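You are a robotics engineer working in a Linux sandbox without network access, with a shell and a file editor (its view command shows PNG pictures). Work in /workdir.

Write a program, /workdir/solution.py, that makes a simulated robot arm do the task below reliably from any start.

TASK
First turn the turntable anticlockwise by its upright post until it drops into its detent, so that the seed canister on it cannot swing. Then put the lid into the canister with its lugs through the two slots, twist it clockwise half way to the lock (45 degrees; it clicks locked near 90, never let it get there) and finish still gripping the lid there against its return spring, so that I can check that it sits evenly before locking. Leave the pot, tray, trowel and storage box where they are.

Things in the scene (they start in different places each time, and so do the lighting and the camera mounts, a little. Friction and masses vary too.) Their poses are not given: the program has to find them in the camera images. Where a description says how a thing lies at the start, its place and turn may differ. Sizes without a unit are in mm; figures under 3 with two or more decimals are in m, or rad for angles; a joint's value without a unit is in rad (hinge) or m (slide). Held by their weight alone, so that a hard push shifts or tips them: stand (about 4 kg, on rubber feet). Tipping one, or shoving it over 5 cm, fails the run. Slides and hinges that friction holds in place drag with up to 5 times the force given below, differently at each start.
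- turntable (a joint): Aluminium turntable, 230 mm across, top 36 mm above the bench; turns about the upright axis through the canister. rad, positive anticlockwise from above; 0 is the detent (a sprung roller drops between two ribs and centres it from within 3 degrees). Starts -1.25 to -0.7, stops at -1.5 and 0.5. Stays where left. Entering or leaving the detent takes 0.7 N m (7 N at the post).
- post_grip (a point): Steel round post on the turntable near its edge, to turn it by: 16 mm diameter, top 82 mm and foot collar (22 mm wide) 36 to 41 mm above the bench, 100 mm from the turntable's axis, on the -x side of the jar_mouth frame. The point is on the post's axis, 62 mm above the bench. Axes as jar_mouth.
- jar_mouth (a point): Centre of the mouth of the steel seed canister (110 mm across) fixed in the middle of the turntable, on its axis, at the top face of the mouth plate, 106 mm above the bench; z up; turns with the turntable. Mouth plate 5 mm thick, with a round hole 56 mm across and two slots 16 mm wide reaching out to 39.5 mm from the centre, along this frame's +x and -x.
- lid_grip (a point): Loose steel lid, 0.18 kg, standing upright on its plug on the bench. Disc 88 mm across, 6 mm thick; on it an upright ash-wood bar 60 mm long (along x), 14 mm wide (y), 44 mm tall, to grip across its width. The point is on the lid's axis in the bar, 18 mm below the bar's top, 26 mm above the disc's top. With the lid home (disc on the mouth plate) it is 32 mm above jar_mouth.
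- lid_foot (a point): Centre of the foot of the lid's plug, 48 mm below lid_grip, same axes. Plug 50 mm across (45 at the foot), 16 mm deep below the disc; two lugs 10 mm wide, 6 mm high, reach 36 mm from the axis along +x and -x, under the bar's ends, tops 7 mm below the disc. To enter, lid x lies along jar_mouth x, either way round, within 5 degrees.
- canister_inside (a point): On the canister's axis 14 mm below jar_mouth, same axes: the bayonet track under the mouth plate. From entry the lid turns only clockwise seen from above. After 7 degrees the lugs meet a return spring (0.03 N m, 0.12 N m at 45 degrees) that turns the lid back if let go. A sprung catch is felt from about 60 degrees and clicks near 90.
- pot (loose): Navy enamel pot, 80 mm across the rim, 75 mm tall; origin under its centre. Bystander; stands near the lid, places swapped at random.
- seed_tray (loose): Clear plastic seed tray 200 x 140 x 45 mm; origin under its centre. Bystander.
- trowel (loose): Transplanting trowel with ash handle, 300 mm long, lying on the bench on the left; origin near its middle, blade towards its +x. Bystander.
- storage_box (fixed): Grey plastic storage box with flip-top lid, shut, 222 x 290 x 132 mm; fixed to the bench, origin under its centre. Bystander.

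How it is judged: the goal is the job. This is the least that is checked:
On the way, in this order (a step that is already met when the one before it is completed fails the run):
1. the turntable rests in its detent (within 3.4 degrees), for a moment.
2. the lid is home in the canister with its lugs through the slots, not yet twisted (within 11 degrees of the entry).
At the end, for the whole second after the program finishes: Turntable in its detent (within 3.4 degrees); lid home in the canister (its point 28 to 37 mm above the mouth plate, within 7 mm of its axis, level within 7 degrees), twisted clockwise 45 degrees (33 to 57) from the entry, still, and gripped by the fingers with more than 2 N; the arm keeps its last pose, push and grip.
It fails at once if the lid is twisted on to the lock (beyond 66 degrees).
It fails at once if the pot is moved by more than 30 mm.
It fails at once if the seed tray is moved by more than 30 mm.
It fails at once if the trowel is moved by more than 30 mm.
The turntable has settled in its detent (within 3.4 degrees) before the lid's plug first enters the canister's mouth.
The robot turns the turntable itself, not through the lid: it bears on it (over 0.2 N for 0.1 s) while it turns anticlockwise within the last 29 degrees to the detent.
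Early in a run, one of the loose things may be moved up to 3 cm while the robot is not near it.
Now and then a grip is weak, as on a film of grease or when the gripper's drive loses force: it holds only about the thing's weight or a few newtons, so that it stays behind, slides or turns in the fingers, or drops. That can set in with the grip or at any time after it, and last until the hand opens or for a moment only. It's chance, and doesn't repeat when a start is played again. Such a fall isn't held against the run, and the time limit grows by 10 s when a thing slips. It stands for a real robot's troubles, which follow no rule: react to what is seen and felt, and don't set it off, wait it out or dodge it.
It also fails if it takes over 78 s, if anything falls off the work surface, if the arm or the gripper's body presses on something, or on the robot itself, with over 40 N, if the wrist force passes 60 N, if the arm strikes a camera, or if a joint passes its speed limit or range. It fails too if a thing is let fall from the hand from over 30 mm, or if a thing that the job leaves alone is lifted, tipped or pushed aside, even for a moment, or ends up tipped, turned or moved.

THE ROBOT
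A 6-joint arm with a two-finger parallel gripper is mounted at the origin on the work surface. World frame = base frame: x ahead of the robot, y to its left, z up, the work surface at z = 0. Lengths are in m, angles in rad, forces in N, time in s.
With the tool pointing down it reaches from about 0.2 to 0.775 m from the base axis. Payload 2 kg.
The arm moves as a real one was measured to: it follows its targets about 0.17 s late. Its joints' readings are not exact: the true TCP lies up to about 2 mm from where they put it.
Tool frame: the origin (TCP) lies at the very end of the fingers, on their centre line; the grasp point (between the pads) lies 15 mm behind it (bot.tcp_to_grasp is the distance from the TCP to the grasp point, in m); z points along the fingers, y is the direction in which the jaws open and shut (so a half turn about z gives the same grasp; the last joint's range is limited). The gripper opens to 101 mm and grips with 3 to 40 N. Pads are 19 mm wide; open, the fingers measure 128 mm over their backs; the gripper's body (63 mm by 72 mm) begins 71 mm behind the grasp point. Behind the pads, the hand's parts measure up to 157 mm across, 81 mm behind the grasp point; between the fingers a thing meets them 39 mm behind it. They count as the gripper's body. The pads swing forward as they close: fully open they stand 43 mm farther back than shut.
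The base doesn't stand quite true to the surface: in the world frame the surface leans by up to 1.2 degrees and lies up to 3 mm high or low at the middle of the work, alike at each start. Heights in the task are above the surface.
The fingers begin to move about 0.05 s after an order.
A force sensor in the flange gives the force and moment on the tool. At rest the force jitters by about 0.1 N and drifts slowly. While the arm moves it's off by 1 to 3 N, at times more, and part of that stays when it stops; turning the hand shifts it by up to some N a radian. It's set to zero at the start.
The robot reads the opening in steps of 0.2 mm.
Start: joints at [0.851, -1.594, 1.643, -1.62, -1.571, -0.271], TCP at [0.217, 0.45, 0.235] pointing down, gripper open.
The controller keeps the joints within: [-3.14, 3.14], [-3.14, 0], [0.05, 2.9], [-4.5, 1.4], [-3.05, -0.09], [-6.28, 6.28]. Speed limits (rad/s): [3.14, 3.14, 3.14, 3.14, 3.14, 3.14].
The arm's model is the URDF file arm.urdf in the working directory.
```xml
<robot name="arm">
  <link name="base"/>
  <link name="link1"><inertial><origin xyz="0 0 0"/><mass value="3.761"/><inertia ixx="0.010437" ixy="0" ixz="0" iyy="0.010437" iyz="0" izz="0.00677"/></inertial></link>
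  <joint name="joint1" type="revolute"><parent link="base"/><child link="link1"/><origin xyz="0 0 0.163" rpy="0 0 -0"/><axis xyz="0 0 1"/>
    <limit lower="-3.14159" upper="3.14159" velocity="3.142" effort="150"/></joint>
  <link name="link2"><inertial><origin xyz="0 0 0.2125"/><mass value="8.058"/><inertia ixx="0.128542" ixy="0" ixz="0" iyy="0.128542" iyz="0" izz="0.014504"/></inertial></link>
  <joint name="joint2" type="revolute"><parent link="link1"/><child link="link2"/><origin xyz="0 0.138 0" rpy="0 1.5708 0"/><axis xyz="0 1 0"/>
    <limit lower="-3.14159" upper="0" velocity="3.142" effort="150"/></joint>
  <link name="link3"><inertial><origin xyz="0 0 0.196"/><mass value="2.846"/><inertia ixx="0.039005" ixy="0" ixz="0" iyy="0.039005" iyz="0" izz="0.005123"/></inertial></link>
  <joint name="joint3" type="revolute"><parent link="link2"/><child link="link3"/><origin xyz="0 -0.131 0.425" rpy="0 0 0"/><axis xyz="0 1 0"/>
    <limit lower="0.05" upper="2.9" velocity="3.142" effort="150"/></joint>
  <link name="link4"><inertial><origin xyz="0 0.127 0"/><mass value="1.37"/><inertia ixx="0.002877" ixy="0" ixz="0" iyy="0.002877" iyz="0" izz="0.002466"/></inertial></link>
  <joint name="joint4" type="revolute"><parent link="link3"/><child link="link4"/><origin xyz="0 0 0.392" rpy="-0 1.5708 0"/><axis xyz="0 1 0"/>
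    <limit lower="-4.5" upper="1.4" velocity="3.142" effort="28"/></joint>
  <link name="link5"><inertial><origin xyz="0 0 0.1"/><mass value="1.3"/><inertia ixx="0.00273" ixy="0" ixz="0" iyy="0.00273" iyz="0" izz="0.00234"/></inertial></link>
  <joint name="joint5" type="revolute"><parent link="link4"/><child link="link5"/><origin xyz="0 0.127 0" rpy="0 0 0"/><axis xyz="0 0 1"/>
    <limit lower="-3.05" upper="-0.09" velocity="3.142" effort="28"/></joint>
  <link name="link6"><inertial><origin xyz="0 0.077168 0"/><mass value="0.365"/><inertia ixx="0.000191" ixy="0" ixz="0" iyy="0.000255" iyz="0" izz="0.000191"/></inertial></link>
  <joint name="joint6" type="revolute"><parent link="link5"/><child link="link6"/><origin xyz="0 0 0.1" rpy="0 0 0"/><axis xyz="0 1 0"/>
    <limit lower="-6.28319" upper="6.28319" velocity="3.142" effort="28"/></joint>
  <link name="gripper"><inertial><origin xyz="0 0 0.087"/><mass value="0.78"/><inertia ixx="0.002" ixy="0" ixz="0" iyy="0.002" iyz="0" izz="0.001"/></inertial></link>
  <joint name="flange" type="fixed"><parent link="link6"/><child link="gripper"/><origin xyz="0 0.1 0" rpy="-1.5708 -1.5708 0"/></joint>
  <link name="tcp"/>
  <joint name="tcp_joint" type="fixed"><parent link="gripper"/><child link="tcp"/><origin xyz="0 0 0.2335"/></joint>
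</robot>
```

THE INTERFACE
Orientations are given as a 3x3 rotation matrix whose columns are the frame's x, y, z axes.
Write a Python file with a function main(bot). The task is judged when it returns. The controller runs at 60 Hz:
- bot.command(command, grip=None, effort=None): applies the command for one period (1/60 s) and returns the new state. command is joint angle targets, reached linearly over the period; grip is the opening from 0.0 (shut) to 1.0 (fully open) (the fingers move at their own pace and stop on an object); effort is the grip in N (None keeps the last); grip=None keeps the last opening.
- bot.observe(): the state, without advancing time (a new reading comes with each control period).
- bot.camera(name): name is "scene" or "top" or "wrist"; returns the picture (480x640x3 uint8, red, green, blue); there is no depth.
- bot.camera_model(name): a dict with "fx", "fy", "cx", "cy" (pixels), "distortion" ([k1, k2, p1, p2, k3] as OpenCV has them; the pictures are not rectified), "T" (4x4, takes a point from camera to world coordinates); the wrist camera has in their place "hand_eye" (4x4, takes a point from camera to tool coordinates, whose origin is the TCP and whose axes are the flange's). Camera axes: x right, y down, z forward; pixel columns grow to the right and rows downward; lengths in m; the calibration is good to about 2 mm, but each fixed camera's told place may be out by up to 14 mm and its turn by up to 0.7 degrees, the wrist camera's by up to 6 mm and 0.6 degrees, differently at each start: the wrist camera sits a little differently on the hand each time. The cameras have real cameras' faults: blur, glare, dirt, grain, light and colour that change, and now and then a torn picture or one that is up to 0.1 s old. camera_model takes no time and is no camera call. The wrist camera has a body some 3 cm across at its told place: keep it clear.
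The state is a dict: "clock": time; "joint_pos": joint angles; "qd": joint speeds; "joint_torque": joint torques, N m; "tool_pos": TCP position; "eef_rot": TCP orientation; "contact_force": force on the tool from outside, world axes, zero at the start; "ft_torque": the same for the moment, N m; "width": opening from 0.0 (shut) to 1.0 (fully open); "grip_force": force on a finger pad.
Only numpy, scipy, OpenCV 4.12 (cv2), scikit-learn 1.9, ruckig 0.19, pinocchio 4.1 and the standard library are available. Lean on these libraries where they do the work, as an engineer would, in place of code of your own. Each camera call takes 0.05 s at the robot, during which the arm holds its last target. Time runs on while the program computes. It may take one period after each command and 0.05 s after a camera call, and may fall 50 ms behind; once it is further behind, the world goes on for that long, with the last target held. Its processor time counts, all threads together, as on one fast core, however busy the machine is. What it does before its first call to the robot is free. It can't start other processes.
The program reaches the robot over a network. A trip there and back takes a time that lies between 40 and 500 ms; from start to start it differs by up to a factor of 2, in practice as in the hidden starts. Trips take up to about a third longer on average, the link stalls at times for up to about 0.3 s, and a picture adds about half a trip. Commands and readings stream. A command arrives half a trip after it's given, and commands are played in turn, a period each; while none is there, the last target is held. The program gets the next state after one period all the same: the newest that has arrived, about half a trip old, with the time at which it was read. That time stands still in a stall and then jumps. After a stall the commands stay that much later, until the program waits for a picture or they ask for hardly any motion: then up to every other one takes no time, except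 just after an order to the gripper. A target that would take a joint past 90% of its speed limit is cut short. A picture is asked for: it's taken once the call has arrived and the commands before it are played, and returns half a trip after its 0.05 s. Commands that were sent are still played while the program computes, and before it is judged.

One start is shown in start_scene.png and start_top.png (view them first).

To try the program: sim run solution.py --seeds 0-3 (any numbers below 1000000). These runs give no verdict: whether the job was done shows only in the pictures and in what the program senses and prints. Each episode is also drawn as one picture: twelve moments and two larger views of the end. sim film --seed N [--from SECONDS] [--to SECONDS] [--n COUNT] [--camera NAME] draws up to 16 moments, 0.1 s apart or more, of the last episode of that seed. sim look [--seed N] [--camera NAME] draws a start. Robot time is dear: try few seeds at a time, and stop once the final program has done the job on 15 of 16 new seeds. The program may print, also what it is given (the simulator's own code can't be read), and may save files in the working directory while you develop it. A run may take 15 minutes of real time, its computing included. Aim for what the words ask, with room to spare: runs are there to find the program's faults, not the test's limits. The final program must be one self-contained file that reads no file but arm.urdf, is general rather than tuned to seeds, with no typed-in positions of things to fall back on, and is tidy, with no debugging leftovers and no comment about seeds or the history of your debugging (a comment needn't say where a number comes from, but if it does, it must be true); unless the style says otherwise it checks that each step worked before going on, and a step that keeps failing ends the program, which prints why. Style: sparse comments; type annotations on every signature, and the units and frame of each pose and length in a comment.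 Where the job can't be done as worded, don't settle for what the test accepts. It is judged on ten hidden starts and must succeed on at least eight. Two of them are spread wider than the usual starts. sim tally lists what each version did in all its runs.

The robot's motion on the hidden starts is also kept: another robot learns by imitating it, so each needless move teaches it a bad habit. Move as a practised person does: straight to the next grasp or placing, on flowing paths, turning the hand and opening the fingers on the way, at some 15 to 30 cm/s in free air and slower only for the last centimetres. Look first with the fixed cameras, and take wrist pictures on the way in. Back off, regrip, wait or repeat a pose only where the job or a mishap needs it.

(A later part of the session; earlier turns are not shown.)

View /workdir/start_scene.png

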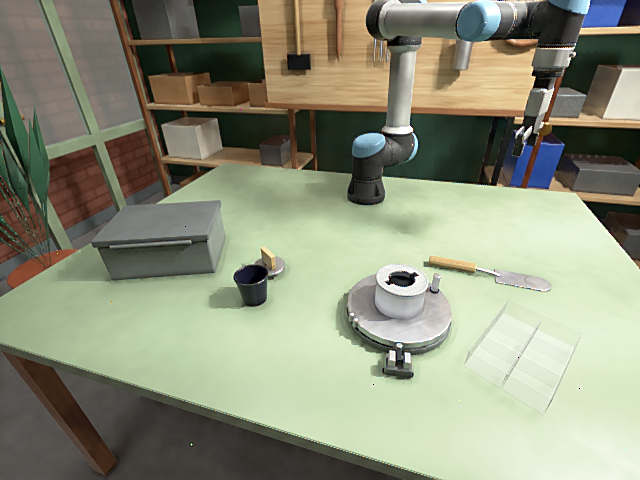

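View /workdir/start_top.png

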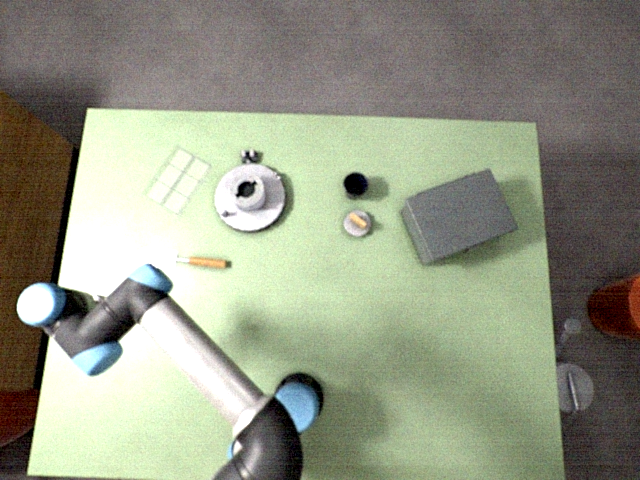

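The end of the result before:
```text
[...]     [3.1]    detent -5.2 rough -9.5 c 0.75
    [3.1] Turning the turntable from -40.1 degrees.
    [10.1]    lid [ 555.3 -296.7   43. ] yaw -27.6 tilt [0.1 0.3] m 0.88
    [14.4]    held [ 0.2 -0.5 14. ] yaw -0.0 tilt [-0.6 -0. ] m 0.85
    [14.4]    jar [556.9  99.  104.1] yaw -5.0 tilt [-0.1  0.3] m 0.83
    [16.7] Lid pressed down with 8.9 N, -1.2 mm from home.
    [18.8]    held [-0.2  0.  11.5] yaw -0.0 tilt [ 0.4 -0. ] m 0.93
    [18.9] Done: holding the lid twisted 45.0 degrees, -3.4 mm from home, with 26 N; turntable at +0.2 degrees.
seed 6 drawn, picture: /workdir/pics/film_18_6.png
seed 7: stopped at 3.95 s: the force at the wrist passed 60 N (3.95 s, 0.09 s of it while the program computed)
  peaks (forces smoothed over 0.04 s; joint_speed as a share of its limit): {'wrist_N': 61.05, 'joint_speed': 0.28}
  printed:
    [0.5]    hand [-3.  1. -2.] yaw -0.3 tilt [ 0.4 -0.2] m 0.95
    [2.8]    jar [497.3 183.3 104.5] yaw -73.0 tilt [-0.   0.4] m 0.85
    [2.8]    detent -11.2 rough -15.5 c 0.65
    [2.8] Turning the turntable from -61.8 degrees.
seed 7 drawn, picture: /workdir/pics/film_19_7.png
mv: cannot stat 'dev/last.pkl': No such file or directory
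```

```bash
cd /workdir; sim film --seed 7 --from 3.2 --to 3.95 --n 8 --camera wrist; python3 dev/trace.py 3 15.6 20 5; python3 dev/replay.py 3; ls pics | tail -3
```

View /workdir/pics/film_19_7.png

View /workdir/dev/v.png

```text
picture: /workdir/pics/part_0_7.png
15.63 [627.6  77.7 165.6] -176.6 F [ 1.7  1.6 -1.8] Mz 0.018 w 13.6 g 15.9 
15.72 [623.1  88.1 163.5] -176.5 F [ 2.2  2.0 -3.0] Mz 0.021 w 13.6 g 15.9 
15.80 [618.4  99.0 161.3] -176.4 F [ 2.7  1.6 -2.2] Mz 0.009 w 13.6 g 15.9 
15.88 [613.7 109.8 158.9] -176.3 F [ 3.1  1.4 -2.7] Mz 0.017 w 13.6 g 15.9 
15.97 [609.6 119.3 156.3] -176.2 F [ 2.7  1.5 -2.6] Mz 0.015 w 13.6 g 15.9 
16.04 [606.9 125.5 153.6] -176.1 F [ 4.0  1.4 -2.8] Mz 0.018 w 13.6 g 15.9 
16.13 [605.0 129.7 149.7] -176.1 F [ 3.3  1.3 -2.6] Mz 0.020 w 13.6 g 15.9 
16.22 [604.2 131.3 145.8] -176.1 F [ 3.1  0.9 -1.6] Mz 0.013 w 13.6 g 15.9 
16.30 [603.9 132.0 141.7] -176.1 F [ 2.8  1.3 -1.8] Mz 0.010 w 13.6 g 15.9 
16.38 [603.8 132.2 138.1] -176.1 F [ 3.2  1.7 -2.2] Mz 0.016 w 13.6 g 15.9 
16.47 [603.7 132.3 133.4] -176.1 F [ 3.4  1.1 -2.6] Mz 0.015 w 13.6 g 15.9 
16.55 [603.8 132.3 129.5] -176.1 F [ 3.0  1.1 -3.1] Mz 0.013 w 13.6 g 15.9 
16.63 [603.7 132.3 125.8] -176.1 F [ 3.7  0.9 -1.9] Mz 0.016 w 13.6 g 15.9 
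16.72 [603.7 132.3 122.9] -176.1 F [ 2.6  1.8 -2.2] Mz 0.020 w 13.6 g 15.9 
16.80 [603.7 132.3 120.6] -176.1 F [ 3.3  1.0 -2.6] Mz 0.018 w 13.6 g 16.0 
16.88 [604.4 132.3 120.1] -176.1 F [ 8.1  0.9 18.7] Mz 0.017 w 13.6 g 19.0 
16.97 [604.9 132.3 119.9] -176.1 F [10.1  0.4 28.2] Mz 0.016 w 13.6 g 20.3 
17.05 [605.1 132.3 119.8] -176.1 F [10.7  0.3 32.2] Mz 0.006 w 13.6 g 20.9 
17.13 [605.2 132.3 119.8] -176.1 F [11.3  0.5 33.6] Mz -0.002 w 13.6 g 21.2 
17.22 [605.2 132.4 119.7] -176.1 F [11.4  0.5 34.8] Mz -0.000 w 13.6 g 21.3 
17.29 [605.2 132.4 119.7] -176.1 F [11.5  0.6 34.9] Mz 0.001 w 13.6 g 21.3 
17.38 [605.2 132.3 119.7] -176.1 F [11.8  0.7 35.0] Mz -0.007 w 13.6 g 21.4 
17.47 [605.2 132.4 119.8] -176.1 F [11.8  0.4 35.2] Mz -0.005 w 13.6 g 21.4 
17.55 [605.2 132.4 119.7] -176.1 F [11.7  0.7 35.0] Mz 0.002 w 13.6 g 21.4 
17.70 [605.2 132.4 119.7] -176.1 F [11.5  0.5 35.0] Mz 0.002 w 13.6 g 21.4 (0.0, 30.0)
17.77 [605.2 132.4 119.7] -176.1 F [11.5  0.3 35.2] Mz -0.007 w 13.6 g 22.3 
17.85 [605.2 132.4 119.8] -176.1 F [10.1  0.1 32.2] Mz -0.008 w 13.6 g 22.6 
17.93 [605.0 132.3 120.1] -176.1 F [ 0.9  0.4 12.3] Mz 0.016 w 13.4 g 24.5 
18.01 [604.3 132.3 120.4] -176.3 F [ 2.9  0.9 -1.8] Mz 0.010 w 13.4 g 25.8 
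18.10 [603.7 132.3 122.1] -177.3 F [ 3.8  0.9 -2.2] Mz 0.017 w 13.4 g 25.9 
18.18 [603.8 132.3 123.7] -179.2 F [ 2.3  2.2 -2.7] Mz 0.018 w 13.4 g 25.9 
18.27 [603.8 132.2 124.5] 178.3 F [ 2.0  1.2 -3.7] Mz 0.221 w 13.3 g 26.0 
18.35 [603.7 132.1 124.5] 175.3 F [ 1.7  1.6 -4.5] Mz 0.967 w 13.4 g 33.7 
18.43 [603.7 132.1 124.6] 172.2 F [ 1.5  3.1 -4.5] Mz 1.182 w 13.4 g 43.1 
18.52 [603.7 132.0 124.7] 168.9 F [ 1.6  1.4 -2.3] Mz 0.017 w 13.3 g 26.2 
18.60 [603.7 132.1 124.9] 165.6 F [ 2.5  1.5 -2.5] Mz 0.055 w 13.3 g 26.2 
18.68 [603.6 131.7 124.8] 162.3 F [ 2.9  4.0 -2.7] Mz 0.332 w 13.3 g 27.5 
18.77 [603.6 131.6 124.8] 159.0 F [ 2.8  4.6 -2.3] Mz 0.177 w 13.3 g 26.6 
18.84 [603.6 131.5 124.8] 156.1 F [ 3.0  5.1 -1.9] Mz 0.222 w 13.3 g 26.8 
18.93 [603.5 131.4 124.8] 152.4 F [ 1.7  6.3 -1.7] Mz 0.213 w 13.3 g 26.7 
19.01 [603.5 131.3 124.8] 149.5 F [ 1.7  6.8 -1.9] Mz 0.220 w 13.3 g 26.7 
19.09 [603.4 131.2 124.8] 146.2 F [ 1.4  6.9 -2.1] Mz 0.209 w 13.3 g 26.7 
19.18 [603.4 131.1 124.8] 143.1 F [ 0.6  7.9 -1.8] Mz 0.198 w 13.3 g 26.7 
19.27 [603.4 131.1 124.8] 141.0 F [ 0.9  7.4 -0.8] Mz 0.190 w 13.3 g 26.6 
19.34 [603.4 131.1 124.8] 139.9 F [ 0.3  6.4 -1.3] Mz 0.183 w 13.3 g 26.6 
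19.43 [603.4 131.1 124.8] 139.3 F [ 0.2  7.1 -1.4] Mz 0.181 w 13.3 g 26.6 
19.52 [603.4 131.1 124.8] 139.1 F [ 0.2  7.0 -2.0] Mz 0.187 w 13.3 g 26.6 
19.60 [603.4 131.1 124.7] 139.0 F [ 0.1  7.2 -2.1] Mz 0.187 w 13.3 g 26.6 
19.81 [603.4 131.1 124.8] 138.9 F [ 0.1  7.0 -1.8] Mz 0.187 w 13.3 g 26.6 
19.89 [603.4 131.1 124.8] 138.9 F [-0.2  7.1 -1.9] Mz 0.192 w 13.3 g 26.6 
19.98 [603.4 131.1 124.8] 138.9 F [ 0.2  6.7 -1.7] Mz 0.188 w 13.3 g 26.6 
look_1.png
look_2.png
part_0_7.png
```

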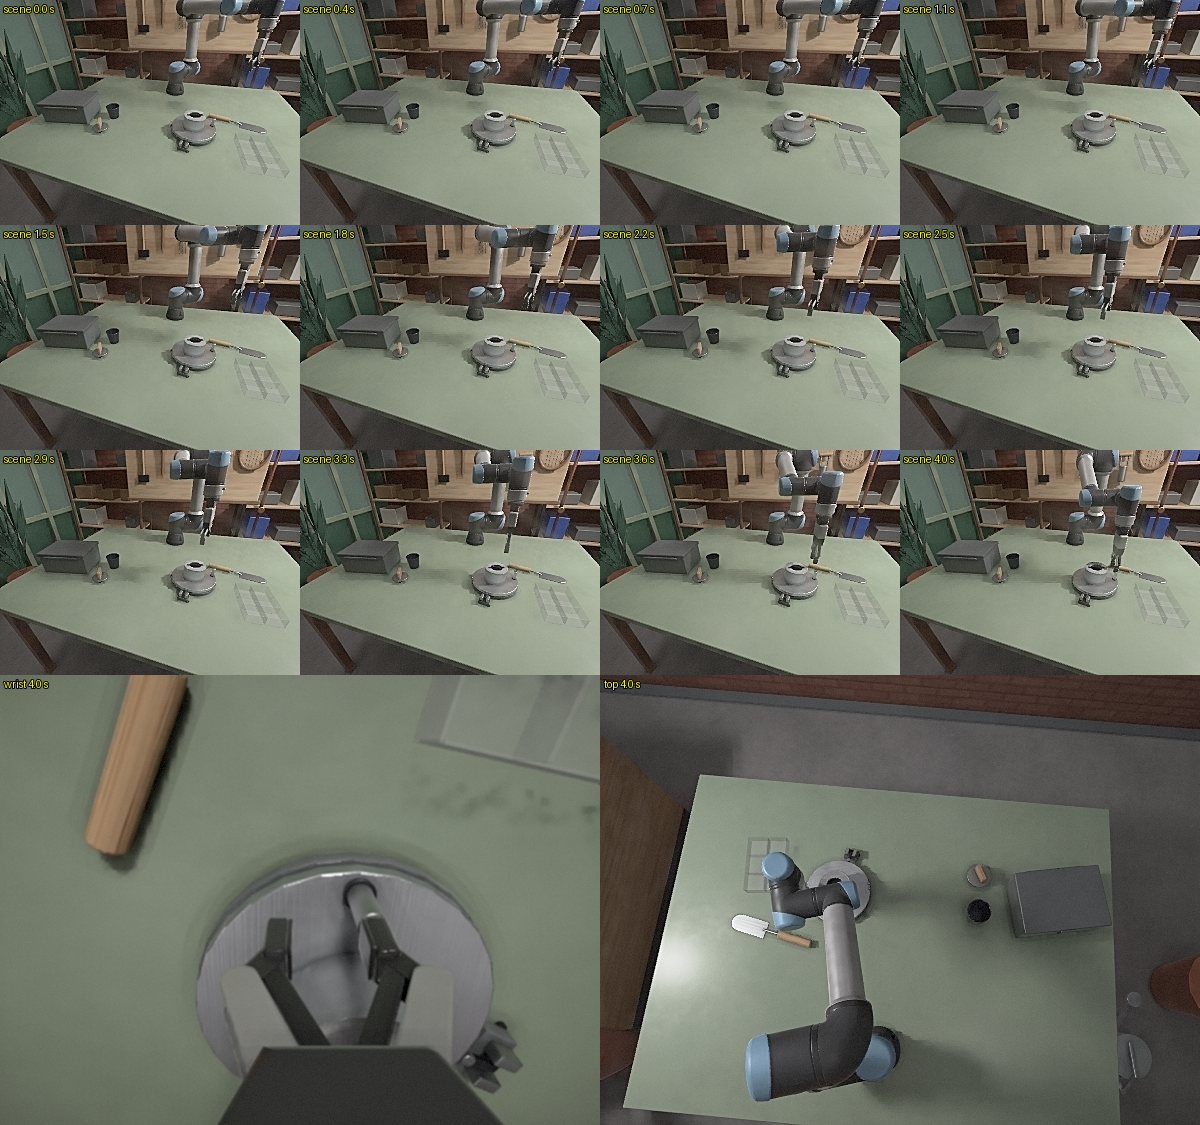

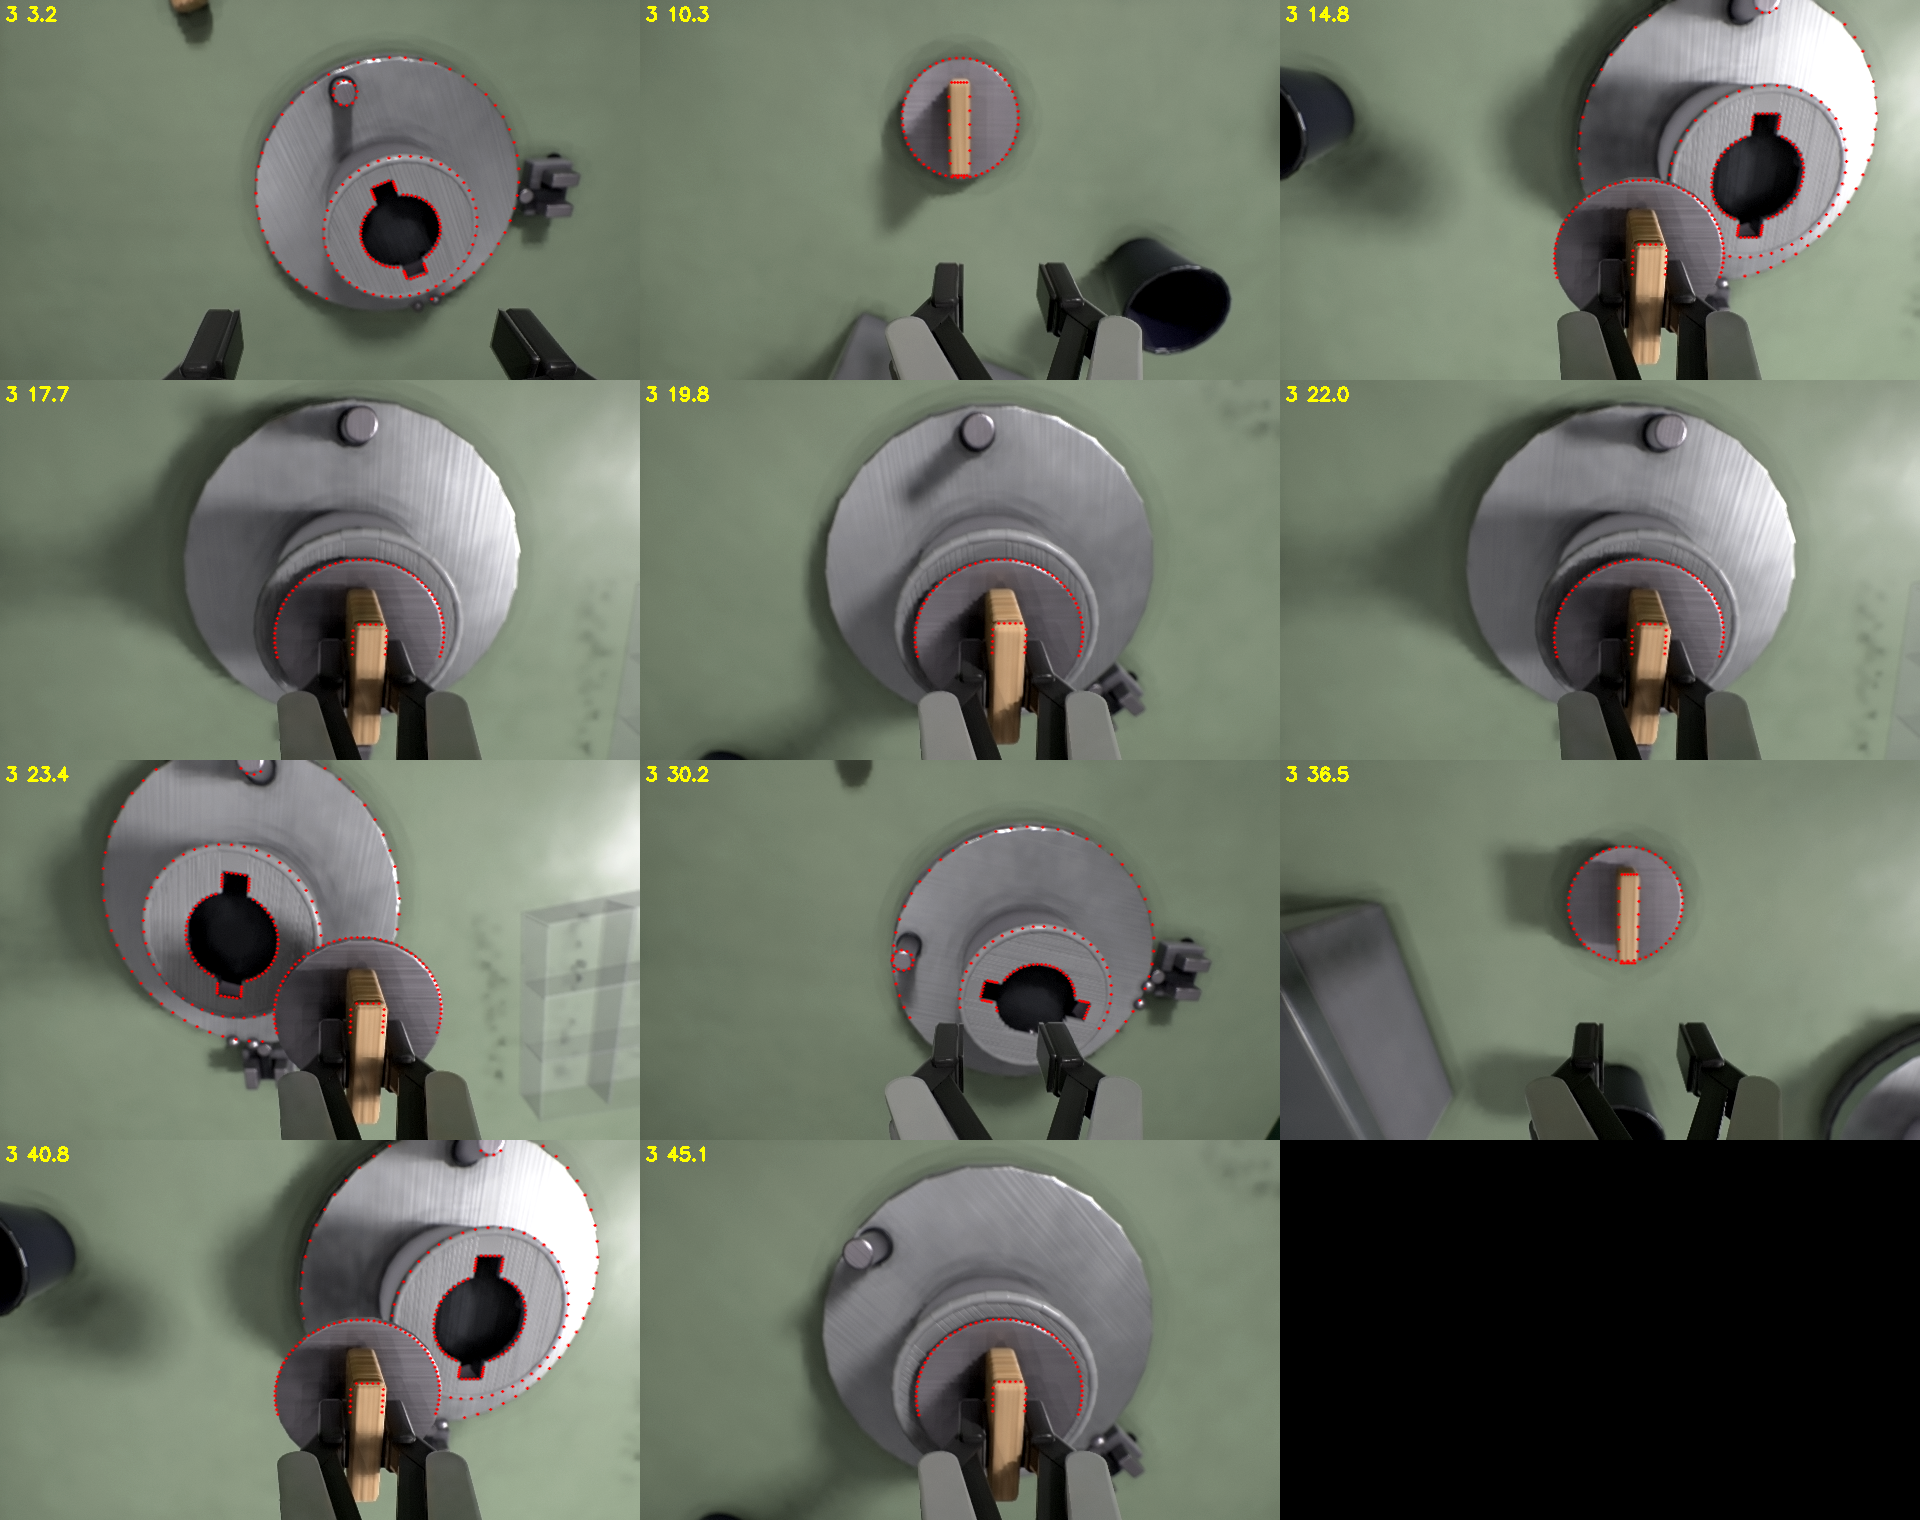

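```bash
cd /workdir; sim film --seed 7 --from 2.4 --to 3.95 --n 12 --camera wrist; sim film --seed 7 --from 0 --to 3.95 --n 9 --camera scene; ls -t pics | head -2
```

View /workdir/pics/part_1_7.png

View /workdir/pics/part_2_7.png

```text
picture: /workdir/pics/part_1_7.png
picture: /workdir/pics/part_2_7.png
part_2_7.png
part_1_7.png
```

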